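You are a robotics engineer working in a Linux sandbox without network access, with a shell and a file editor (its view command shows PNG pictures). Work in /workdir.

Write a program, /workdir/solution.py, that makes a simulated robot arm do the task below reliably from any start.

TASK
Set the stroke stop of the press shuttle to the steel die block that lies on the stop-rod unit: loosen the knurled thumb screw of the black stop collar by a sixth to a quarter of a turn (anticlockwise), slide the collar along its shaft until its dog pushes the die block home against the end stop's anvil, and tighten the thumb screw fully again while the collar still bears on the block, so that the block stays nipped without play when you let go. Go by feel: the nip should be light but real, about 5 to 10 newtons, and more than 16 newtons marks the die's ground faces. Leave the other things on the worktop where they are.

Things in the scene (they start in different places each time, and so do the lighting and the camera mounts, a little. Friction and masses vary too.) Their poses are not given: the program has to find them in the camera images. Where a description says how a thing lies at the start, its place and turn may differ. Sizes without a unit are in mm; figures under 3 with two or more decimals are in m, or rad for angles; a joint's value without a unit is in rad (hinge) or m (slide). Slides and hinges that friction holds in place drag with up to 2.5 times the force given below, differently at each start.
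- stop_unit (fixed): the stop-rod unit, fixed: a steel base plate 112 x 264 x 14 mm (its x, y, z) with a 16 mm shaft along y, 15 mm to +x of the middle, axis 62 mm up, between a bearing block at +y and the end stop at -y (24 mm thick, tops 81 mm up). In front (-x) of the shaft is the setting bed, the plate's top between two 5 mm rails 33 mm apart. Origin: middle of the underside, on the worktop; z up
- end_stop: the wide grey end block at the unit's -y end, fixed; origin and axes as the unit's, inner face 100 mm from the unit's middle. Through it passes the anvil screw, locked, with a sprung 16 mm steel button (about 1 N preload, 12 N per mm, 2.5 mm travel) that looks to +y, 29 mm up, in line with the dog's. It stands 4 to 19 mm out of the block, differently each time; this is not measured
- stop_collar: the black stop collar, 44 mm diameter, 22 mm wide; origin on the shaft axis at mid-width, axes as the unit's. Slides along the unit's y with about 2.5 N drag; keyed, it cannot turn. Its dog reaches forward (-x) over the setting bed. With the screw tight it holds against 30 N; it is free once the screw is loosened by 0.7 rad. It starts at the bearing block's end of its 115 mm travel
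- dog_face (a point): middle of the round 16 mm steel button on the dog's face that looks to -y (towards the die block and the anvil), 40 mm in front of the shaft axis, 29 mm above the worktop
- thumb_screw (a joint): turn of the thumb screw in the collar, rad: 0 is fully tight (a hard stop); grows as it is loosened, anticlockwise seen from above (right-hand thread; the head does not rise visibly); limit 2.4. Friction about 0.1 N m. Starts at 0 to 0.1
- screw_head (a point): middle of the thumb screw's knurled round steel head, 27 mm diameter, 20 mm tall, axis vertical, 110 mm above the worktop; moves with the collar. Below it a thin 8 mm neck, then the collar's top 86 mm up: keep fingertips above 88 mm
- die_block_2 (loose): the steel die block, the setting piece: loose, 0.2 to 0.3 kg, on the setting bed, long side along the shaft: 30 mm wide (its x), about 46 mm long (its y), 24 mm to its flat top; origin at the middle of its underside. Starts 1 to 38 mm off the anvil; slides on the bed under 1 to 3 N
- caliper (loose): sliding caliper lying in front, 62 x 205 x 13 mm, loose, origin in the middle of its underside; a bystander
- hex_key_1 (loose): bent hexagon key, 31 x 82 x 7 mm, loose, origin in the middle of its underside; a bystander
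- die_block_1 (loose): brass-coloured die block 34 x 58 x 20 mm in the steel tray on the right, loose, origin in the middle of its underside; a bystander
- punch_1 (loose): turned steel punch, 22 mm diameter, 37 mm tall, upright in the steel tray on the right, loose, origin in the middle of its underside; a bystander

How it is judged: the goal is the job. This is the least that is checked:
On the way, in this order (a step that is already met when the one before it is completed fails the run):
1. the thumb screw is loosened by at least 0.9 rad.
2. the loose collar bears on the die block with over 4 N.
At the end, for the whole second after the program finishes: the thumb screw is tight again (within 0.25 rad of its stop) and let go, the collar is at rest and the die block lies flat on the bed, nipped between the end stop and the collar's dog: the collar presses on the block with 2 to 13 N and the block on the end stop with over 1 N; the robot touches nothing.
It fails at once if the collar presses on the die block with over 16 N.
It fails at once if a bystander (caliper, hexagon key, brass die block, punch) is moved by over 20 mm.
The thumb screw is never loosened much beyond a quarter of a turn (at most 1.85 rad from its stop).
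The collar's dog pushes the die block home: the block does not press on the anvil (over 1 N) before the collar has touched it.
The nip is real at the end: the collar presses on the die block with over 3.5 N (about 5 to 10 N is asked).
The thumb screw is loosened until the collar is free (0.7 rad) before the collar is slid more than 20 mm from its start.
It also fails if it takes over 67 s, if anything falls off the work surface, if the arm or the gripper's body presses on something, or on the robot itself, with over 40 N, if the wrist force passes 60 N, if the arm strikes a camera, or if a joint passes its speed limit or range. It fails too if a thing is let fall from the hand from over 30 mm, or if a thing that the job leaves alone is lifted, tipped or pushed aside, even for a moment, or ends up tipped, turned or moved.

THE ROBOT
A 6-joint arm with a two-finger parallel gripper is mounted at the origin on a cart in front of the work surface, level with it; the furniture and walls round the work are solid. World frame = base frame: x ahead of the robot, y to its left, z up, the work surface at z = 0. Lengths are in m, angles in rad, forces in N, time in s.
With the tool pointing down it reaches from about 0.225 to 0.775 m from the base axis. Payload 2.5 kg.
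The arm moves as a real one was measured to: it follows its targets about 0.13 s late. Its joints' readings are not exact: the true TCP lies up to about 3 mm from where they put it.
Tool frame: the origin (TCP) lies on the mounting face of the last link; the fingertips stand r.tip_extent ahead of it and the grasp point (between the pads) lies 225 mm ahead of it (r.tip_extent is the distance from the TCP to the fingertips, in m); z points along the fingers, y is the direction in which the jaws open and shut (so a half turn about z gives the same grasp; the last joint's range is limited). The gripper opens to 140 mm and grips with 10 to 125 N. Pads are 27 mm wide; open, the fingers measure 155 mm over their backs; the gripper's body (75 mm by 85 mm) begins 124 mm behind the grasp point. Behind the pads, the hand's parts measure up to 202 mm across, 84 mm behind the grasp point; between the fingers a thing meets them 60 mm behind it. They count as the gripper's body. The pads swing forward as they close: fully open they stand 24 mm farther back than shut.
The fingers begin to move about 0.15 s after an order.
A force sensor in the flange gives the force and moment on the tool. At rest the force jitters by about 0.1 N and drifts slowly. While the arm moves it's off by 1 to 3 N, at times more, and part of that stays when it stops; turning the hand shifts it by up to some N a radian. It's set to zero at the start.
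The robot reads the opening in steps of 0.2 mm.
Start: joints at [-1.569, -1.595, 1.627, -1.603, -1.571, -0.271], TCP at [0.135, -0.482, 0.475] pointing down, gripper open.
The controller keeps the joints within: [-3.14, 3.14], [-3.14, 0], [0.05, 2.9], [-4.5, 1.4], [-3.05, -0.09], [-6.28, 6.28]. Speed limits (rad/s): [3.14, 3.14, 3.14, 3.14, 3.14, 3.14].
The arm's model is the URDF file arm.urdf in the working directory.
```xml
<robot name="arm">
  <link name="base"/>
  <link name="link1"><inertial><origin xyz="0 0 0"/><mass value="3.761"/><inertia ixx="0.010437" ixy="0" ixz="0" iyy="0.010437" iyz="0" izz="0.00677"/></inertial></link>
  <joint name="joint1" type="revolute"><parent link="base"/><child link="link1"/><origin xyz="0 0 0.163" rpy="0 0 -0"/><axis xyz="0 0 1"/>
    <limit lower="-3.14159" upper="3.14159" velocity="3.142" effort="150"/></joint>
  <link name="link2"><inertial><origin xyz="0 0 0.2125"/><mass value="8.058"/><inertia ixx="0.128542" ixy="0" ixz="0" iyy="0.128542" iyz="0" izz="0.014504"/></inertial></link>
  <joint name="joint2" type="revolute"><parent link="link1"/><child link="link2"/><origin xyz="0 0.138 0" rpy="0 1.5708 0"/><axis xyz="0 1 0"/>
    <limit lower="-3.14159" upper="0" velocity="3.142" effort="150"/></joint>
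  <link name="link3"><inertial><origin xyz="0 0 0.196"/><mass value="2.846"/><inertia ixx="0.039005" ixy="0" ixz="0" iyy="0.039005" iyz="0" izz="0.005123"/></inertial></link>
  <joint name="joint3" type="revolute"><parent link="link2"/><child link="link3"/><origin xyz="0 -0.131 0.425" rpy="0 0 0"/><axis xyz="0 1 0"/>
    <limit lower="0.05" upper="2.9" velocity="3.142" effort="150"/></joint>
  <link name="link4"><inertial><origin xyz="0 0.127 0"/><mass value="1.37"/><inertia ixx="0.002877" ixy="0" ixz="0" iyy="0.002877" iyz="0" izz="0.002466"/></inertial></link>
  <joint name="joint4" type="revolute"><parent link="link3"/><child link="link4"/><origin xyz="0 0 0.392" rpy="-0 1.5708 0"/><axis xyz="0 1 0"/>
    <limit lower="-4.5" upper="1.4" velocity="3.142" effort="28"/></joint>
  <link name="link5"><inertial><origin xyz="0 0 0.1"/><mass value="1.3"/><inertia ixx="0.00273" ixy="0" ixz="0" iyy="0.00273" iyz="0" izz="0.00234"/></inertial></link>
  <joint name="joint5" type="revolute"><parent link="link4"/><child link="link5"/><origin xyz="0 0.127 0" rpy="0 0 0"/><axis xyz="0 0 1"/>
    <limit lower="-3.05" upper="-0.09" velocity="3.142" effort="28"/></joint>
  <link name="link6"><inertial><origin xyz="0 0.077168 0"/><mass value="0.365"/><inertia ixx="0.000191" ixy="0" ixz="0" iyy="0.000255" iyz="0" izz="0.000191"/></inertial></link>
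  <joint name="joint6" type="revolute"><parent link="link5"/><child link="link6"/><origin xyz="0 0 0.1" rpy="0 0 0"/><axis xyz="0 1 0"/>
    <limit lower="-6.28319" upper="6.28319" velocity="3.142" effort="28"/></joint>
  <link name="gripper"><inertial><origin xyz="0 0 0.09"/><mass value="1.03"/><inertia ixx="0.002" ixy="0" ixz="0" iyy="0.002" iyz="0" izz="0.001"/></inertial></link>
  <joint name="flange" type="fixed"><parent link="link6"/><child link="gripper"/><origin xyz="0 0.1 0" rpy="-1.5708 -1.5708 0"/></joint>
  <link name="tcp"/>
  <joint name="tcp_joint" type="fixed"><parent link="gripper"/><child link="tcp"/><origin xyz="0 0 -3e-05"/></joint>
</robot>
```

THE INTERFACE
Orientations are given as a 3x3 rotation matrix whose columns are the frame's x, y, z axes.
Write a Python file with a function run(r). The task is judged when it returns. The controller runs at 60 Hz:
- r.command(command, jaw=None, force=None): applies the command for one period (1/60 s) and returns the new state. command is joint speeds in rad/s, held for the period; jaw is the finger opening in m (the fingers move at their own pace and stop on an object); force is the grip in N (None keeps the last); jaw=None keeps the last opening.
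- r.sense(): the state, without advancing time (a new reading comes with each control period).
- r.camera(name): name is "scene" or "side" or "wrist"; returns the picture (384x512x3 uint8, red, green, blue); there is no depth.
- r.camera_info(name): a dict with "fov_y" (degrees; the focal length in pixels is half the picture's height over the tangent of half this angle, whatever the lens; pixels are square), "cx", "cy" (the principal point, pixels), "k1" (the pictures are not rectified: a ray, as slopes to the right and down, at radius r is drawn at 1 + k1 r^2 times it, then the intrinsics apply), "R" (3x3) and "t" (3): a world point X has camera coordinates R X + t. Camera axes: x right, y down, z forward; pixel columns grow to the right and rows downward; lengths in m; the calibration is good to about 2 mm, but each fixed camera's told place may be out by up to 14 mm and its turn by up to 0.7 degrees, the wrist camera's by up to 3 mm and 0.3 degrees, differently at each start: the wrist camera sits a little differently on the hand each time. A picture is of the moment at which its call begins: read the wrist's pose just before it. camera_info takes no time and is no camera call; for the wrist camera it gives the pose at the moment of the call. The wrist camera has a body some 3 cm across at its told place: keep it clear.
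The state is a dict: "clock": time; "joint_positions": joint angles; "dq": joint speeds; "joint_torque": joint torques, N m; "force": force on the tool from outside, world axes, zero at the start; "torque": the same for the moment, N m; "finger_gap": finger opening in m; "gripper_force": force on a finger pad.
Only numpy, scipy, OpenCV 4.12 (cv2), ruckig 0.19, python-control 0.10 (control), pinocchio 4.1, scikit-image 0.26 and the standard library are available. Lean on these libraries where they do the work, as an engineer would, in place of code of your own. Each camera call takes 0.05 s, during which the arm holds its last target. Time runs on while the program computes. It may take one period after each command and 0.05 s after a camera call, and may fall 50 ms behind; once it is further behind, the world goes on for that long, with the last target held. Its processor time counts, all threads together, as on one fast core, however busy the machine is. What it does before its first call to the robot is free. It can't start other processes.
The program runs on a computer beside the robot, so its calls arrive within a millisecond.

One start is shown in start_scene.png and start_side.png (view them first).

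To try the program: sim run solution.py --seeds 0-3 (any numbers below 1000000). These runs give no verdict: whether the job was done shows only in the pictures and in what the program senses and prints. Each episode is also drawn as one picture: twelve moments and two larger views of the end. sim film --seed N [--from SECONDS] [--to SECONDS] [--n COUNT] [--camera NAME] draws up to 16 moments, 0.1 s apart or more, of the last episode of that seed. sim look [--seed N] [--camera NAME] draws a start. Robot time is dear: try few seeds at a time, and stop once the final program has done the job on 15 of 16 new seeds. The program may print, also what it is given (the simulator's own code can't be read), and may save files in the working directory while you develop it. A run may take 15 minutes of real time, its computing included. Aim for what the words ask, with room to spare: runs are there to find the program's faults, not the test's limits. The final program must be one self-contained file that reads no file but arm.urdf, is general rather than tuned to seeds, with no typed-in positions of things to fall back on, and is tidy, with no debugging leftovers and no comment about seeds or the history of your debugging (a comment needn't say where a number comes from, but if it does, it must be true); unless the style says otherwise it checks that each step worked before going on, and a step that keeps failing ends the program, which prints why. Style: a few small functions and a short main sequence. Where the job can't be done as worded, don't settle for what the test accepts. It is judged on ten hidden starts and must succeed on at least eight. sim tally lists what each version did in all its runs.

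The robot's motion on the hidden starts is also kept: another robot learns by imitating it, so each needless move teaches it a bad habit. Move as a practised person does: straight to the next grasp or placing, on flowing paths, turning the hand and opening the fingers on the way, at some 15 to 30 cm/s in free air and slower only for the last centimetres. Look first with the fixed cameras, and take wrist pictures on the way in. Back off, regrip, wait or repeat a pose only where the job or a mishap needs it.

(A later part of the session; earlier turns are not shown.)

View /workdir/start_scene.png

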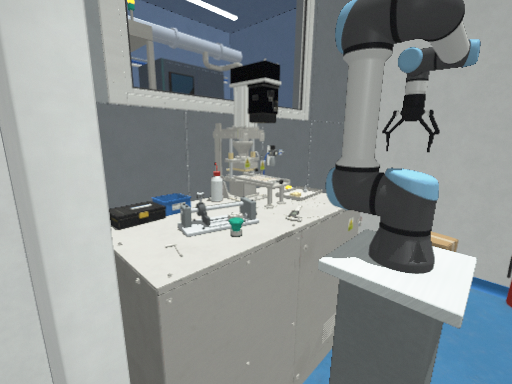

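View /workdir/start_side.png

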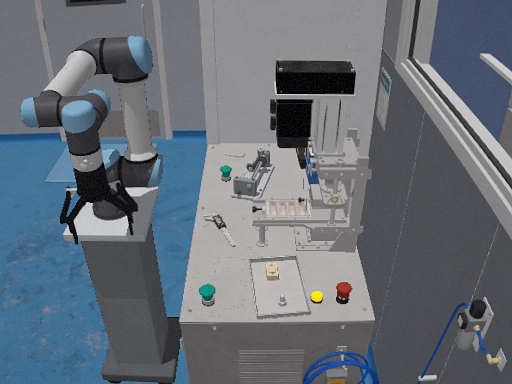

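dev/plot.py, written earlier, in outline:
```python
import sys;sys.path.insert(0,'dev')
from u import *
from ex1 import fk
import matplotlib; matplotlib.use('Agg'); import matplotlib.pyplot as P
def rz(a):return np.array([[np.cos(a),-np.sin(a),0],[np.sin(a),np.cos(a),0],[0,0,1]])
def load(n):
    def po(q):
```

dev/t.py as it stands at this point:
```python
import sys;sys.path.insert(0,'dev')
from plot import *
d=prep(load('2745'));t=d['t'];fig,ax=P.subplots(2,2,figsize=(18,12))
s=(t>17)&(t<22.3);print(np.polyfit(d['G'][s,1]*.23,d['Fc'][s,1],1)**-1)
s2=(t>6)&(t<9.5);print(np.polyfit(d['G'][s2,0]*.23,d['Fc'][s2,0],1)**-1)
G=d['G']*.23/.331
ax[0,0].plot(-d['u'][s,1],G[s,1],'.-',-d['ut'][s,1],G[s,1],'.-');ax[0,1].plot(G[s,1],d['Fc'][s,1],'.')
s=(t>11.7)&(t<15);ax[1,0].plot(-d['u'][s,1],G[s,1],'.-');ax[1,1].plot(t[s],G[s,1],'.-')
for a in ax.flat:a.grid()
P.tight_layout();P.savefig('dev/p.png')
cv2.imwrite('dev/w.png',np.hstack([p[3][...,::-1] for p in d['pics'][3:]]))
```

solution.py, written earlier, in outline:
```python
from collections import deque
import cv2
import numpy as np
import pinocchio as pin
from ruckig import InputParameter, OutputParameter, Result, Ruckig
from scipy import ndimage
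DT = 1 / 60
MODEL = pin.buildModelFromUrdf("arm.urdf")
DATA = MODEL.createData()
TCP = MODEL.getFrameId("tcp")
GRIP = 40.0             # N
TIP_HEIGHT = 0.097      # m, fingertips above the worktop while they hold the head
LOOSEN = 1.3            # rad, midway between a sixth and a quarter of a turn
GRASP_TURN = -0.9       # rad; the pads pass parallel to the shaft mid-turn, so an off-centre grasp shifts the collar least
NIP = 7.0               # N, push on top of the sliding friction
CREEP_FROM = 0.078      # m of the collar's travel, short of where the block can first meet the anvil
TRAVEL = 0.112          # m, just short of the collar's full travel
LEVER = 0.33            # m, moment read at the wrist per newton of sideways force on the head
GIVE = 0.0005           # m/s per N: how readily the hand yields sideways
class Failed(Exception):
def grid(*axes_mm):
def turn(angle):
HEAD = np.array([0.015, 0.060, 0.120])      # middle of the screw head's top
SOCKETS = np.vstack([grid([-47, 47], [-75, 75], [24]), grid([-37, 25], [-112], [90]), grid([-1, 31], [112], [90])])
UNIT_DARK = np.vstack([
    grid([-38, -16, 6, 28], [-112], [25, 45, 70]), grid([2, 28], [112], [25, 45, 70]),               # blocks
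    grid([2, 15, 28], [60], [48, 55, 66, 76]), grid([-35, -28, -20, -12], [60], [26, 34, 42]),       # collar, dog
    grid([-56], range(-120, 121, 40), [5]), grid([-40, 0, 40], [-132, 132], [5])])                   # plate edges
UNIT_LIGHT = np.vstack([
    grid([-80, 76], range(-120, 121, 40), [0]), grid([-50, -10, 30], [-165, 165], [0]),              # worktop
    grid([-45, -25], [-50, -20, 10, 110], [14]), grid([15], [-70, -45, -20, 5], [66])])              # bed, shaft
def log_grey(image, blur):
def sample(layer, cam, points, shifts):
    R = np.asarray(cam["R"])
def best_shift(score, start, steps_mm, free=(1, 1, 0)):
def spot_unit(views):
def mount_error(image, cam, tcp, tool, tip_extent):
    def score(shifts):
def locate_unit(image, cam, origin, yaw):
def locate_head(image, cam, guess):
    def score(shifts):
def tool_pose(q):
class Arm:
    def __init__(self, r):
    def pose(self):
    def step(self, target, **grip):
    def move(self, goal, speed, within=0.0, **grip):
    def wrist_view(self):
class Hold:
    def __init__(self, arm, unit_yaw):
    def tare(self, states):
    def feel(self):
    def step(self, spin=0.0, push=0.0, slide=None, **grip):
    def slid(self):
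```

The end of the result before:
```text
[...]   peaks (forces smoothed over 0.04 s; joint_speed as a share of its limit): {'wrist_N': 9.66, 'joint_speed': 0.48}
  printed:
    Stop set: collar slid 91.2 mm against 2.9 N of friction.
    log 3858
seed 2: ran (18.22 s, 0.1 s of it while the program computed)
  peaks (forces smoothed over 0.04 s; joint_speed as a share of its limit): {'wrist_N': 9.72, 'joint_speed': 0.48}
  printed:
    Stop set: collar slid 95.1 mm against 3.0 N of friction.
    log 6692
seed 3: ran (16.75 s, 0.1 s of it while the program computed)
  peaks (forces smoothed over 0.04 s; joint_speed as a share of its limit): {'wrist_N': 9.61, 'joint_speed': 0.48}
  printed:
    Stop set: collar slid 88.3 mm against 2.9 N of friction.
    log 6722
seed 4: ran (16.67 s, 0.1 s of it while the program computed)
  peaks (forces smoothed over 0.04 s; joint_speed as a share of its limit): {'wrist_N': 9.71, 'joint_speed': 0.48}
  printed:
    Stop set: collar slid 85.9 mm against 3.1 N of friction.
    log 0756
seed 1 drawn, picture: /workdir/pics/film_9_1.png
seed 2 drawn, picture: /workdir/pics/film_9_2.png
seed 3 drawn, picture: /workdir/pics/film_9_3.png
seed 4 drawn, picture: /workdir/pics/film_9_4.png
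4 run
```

```bash
cd /workdir; sed -i 's|/\.23$|/.33|; s/i=np.argmax(d\[.gap.\]<.043);i0=i-4/i=np.argmax(d["gap"]<.0375);i0=i/' dev/plot.py; grep -n "i0=\|\.33" dev/plot.py; python dev/plot.py 3858,6692,6722,0756
```

View /workdir/dev/p.png

View /workdir/pics/film_9_2.png

```text
13:    i=np.argmax(d["gap"]<.0375);i0=i;yaw=d['p'][i0,3]+np.pi/2+.9;U=rz(yaw);d['i0']=i0;d['U']=U
17:    d['G']=np.c_[-d['Mc'][:,1],d['Mc'][:,0]]/.33
```

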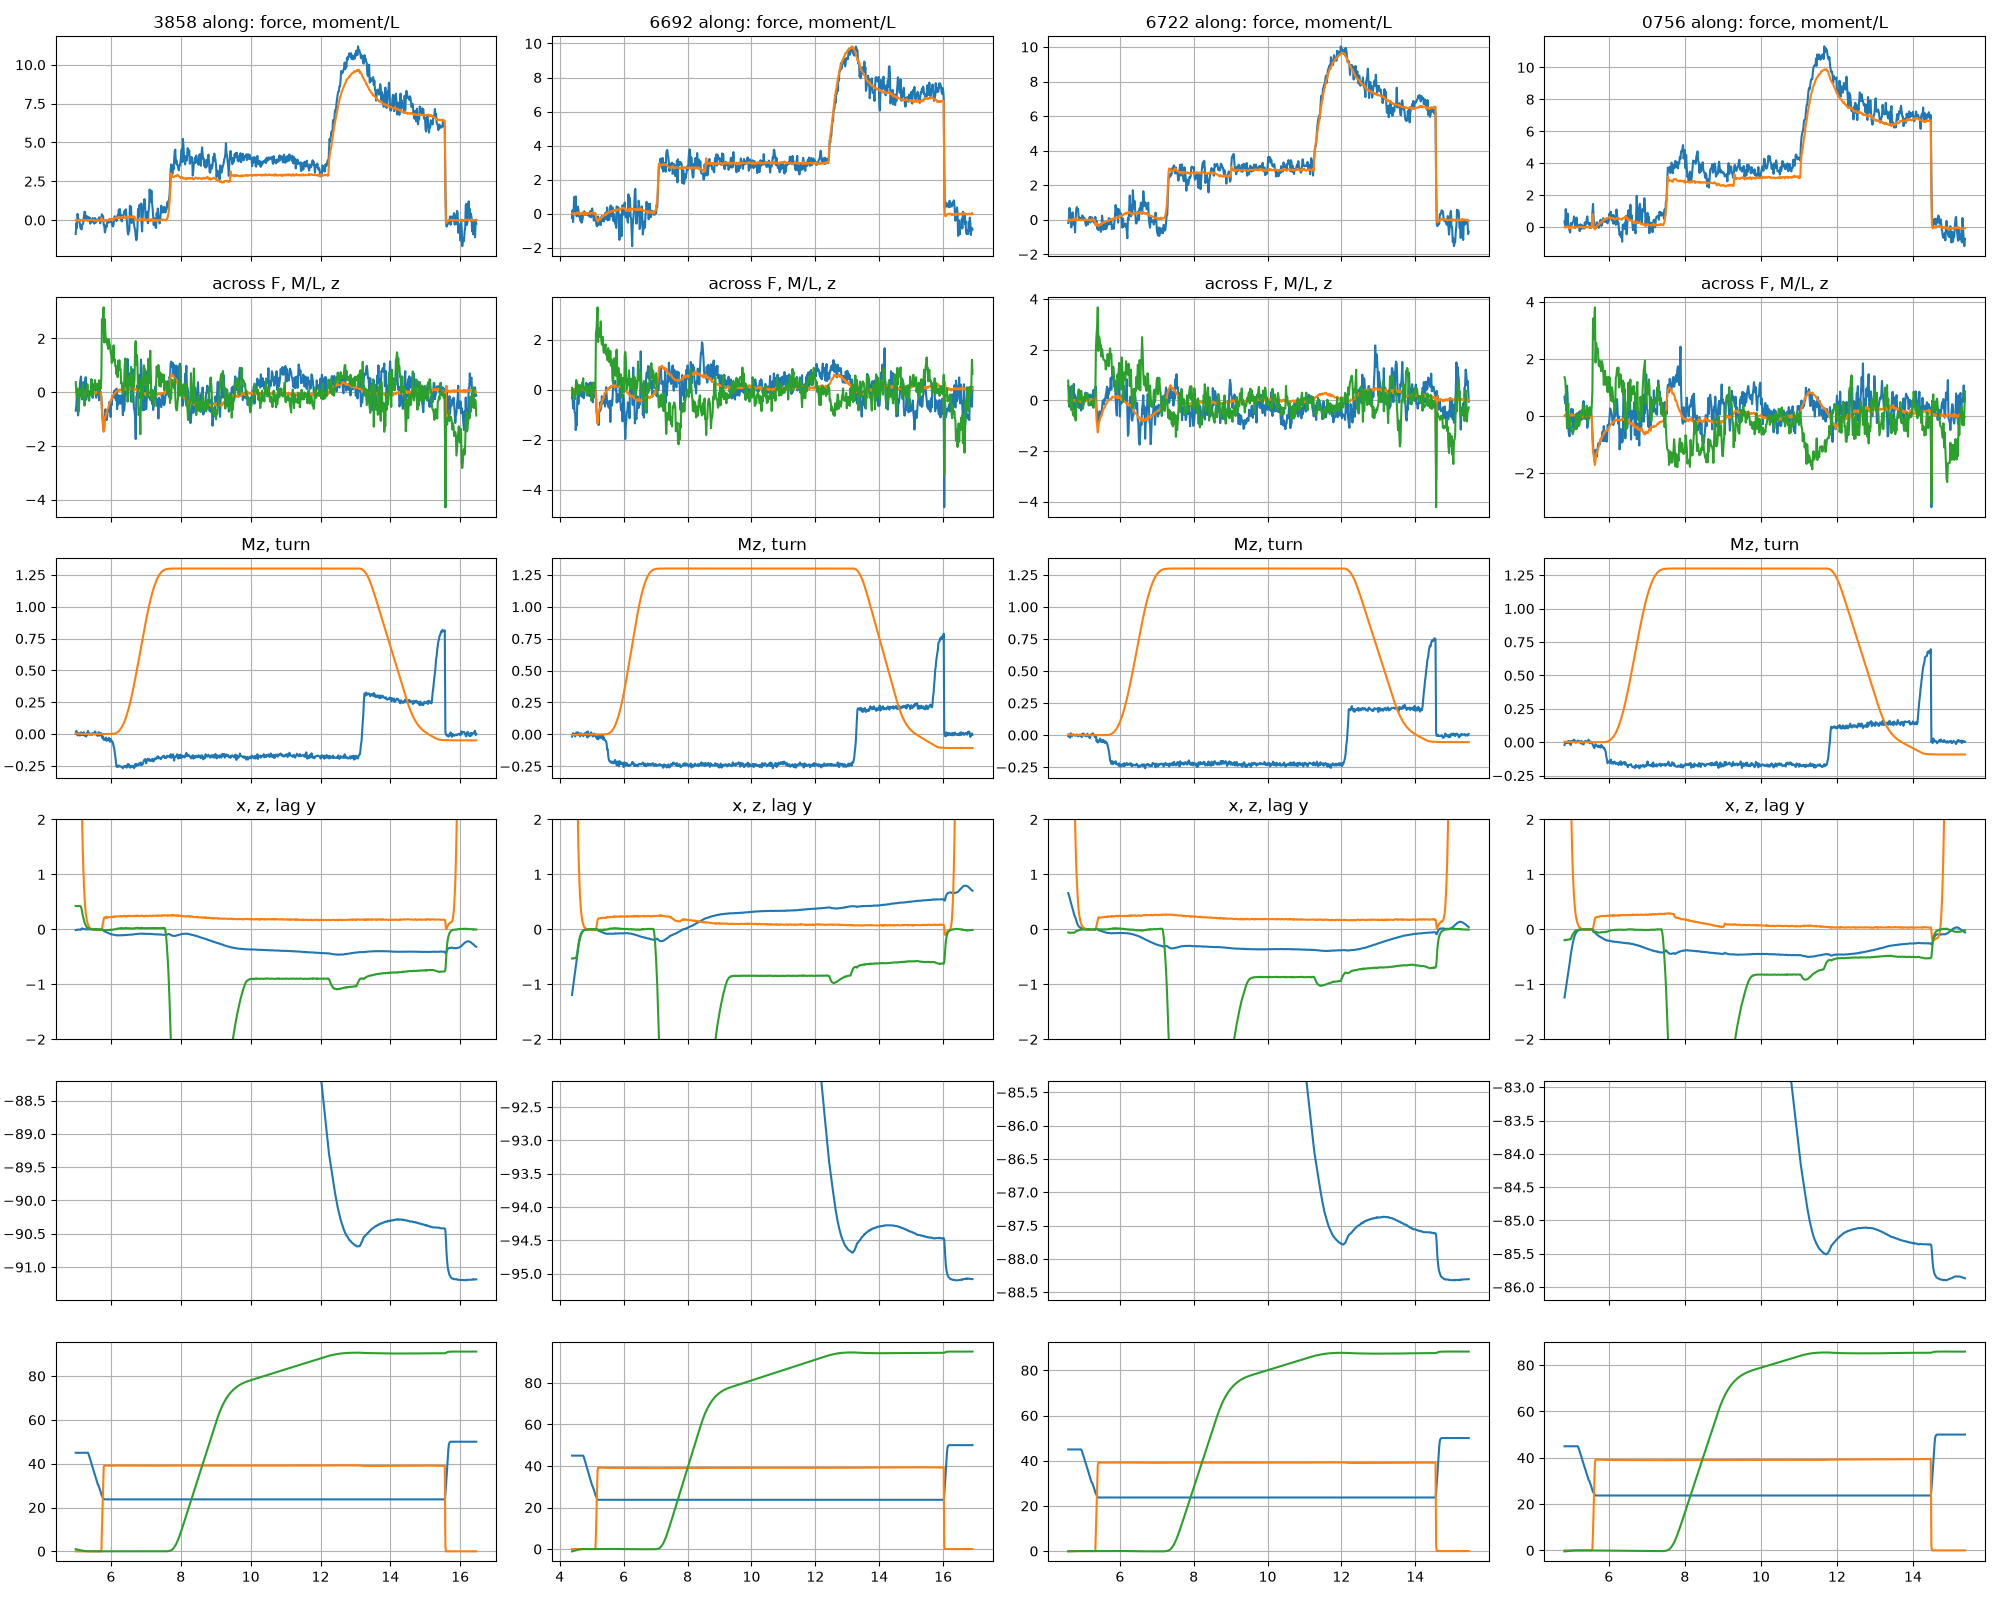

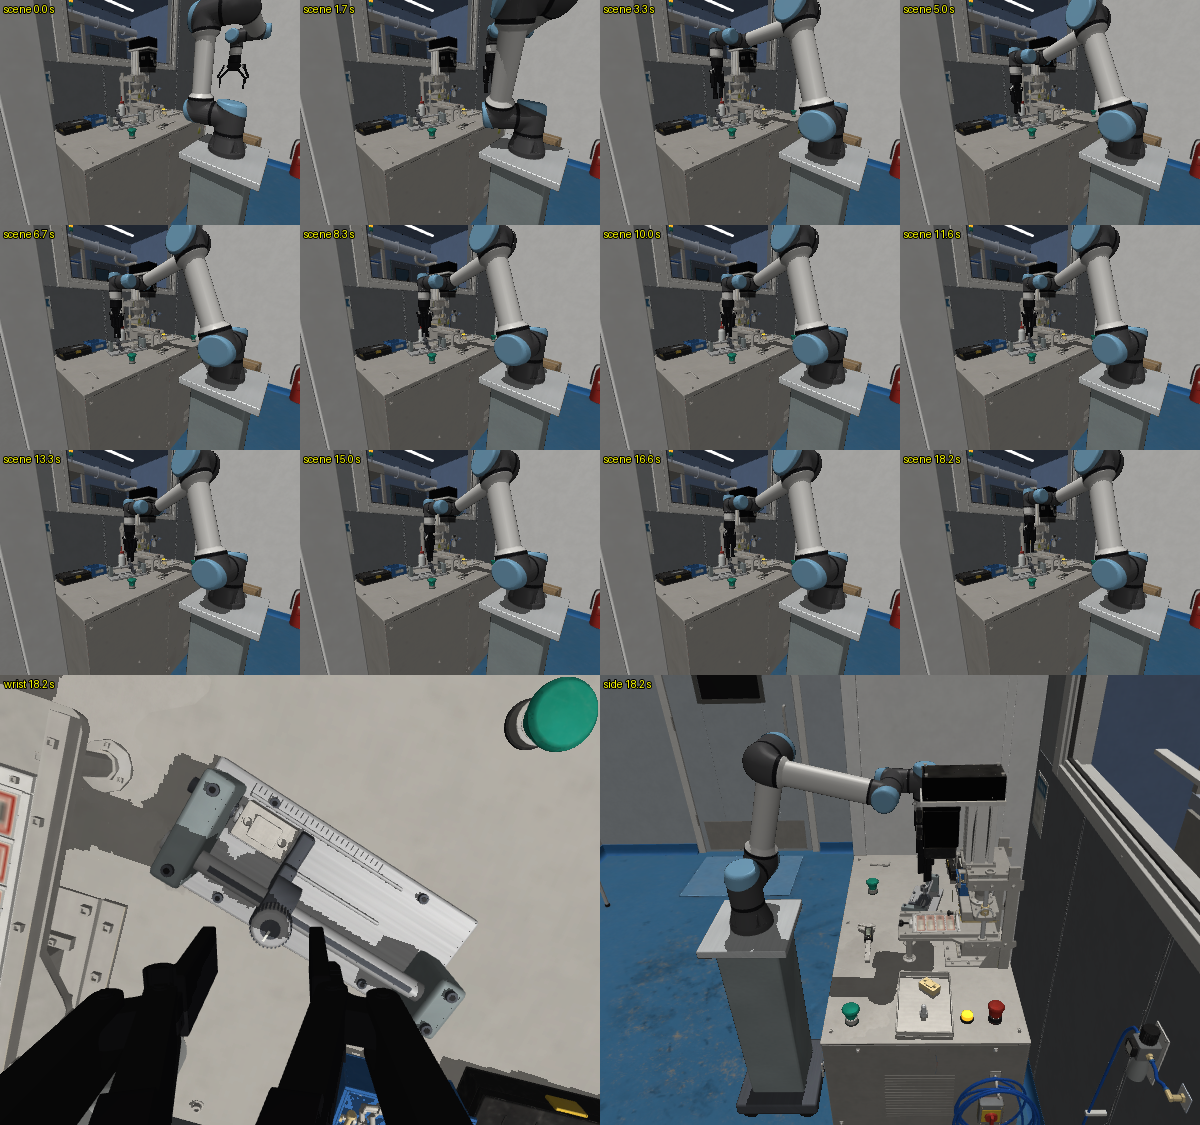

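```bash
cd /workdir; cat > dev/part_probe.py <<'E'

_job=run
def run(r):
    _job(r)
    arm=Arm(r); q0=r.log[0][1]['joint_positions']; here=arm.target
    for _ in range(90): arm.step(arm.target)
    arm.home=np.r_[here[:3],-1.298]
    yaw=here[3]+np.pi/2+.9+.07
    head,c=locate_head(*arm.wrist_view(),np.r_[here[:2],.12])
    arm.move(np.r_[here[:2],here[2]-.06,here[3]+.07],.08)
    hold,un=Hold(arm,yaw),deque(maxlen=8)
    for _ in range(25): arm.step(arm.target,jaw=.04); un.append(arm.state)
    hold.tare(un)
    for jaw in np.linspace(.04,.01,40): hold.step(jaw=jaw)
    for _ in range(60): hold.step(push=7)
    for k in range(120): hold.step(spin=1.3/2*(1-np.cos(2*np.pi*k/120)),push=7)
    for _ in range(30): hold.step(push=7)
    P=[]
    for _ in range(240): hold.step(slide=-.001); P.append((arm.pose()[:3]@hold.axes[:,1],hold.feel()[1]))
    np.save('dev/probe_%d.npy'%(here[0]*1e3),P)
E
cat solution.py dev/part_probe.py dev/part_log.py > dev/probe.py; sim run dev/probe.py --seeds 5-6
cat > dev/t.py <<'E'
import sys,os;sys.path[:0]=['dev','.']
from plot import *
import solution as S
np.set_printoptions(precision=4,suppress=True)
fig,ax=P.subplots(2,2,figsize=(18,10))
for f in glob.glob('dev/probe_*.npy'):
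    p=np.load(f);ax[0,0].plot((p[:,0]-p[0,0])*1e3,p[:,1],'.-')
T=[]
for f in sorted(glob.glob('dev/logs/*'),key=os.path.getmtime):
    n=f[-8:-4];d=load(n);pc=d['pics']
    o,a=S.spot_unit([(p[3],p[1]) for p in pc[:2]]);e,c0=S.mount_error(pc[2][3],pc[2][1],*fk(pc[2][2]['joint_positions']),.2439)
    def V(p):
        i=dict(p[1]);i['t']=i['t']+i['R']@fk(p[2]['joint_positions'])[1]@e;return p[3],i
    o2,a2,k=S.locate_unit(*V(pc[3]),o,a);h,c=S.locate_head(*V(pc[4]),o2+rz(a2)@S.HEAD)
    print(n,o2,round(a2,3),'coarse err',(o-o2)[:2],round(a-a2,2),'sock',k,'head',(rz(a2).T@(h-o2))[:2],round(c,2),round(c0),'npics',len(pc))
    X=S.grid(np.arange(-60,10,.25),np.arange(-110,70,.25),[33])@rz(a2).T+o2;im,i=V(pc[4]);uv=proj(i,X).astype('f4').reshape(280,720,2)
    im=cv2.remap(im,uv[...,0],uv[...,1],2)[...,::-1].copy();cv2.putText(im,n,(600,20),0,.6,(0,0,255));T.append(im)
    s=d['t']<6;v=np.linalg.norm(np.gradient(d['p'][:,:3],d['t'],axis=0),axis=1);ax[0,1].plot(d['t'][s],v[s]);ax[1,0].plot(d['p'][s,0],d['p'][s,1]);ax[1,1].plot(d['p'][s,1],d['p'][s,2])
for a in ax.flat:a.grid()
P.tight_layout();P.savefig('dev/p.png');T+=[T[0]*0]*(len(T)%2)
cv2.imwrite('dev/w.png',np.vstack([np.hstack(T[i:i+2]) for i in range(0,len(T),2)]))
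E
python dev/t.py; cp dev/t.py dev/tcheck.py
```

View /workdir/dev/p.png

View /workdir/dev/w.png

```text
seed 5: ran (30.33 s, 0.1 s of it while the program computed)
  peaks (forces smoothed over 0.04 s; joint_speed as a share of its limit): {'wrist_N': 10.31, 'joint_speed': 0.48}
  printed:
    Stop set: collar slid 98.5 mm against 2.9 N of friction.
    log 3858
seed 6: ran (27.92 s, 0.1 s of it while the program computed)
  peaks (forces smoothed over 0.04 s; joint_speed as a share of its limit): {'wrist_N': 10.5, 'joint_speed': 0.48}
  printed:
    Stop set: collar slid 88.9 mm against 3.0 N of friction.
    log 1277
seed 5 drawn, picture: /workdir/pics/film_11_5.png
seed 6 drawn, picture: /workdir/pics/film_11_6.png
2 run
2745 [0.5608 0.079  0.    ] -0.286 coarse err [-0.0088 -0.005 ] -0.03 sock 5 head [0.0162 0.0596] 0.74 75 npics 6
6722 [0.6186 0.1537 0.    ] 0.049 coarse err [0.0134 0.0003] 0.06 sock 6 head [0.0158 0.0598] 0.73 79 npics 5
0756 [0.565  0.2395 0.    ] -0.251 coarse err [-0.005   0.0025] 0.04 sock 6 head [0.0161 0.0596] 0.66 58 npics 5
6692 [0.6079 0.0874 0.    ] -0.252 coarse err [-0.0159  0.0106] -0.06 sock 6 head [0.0154 0.0585] 0.74 72 npics 5
1277 [0.5816 0.1234 0.    ] -0.076 coarse err [0.0184 0.0066] 0.08 sock 6 head [0.0156 0.0599] 0.83 65 npics 6
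3858 [0.5391 0.1326 0.    ] -0.135 coarse err [-0.0031  0.0134] -0.07 sock 5 head [0.016  0.0601] 0.8 67 npics 6
```

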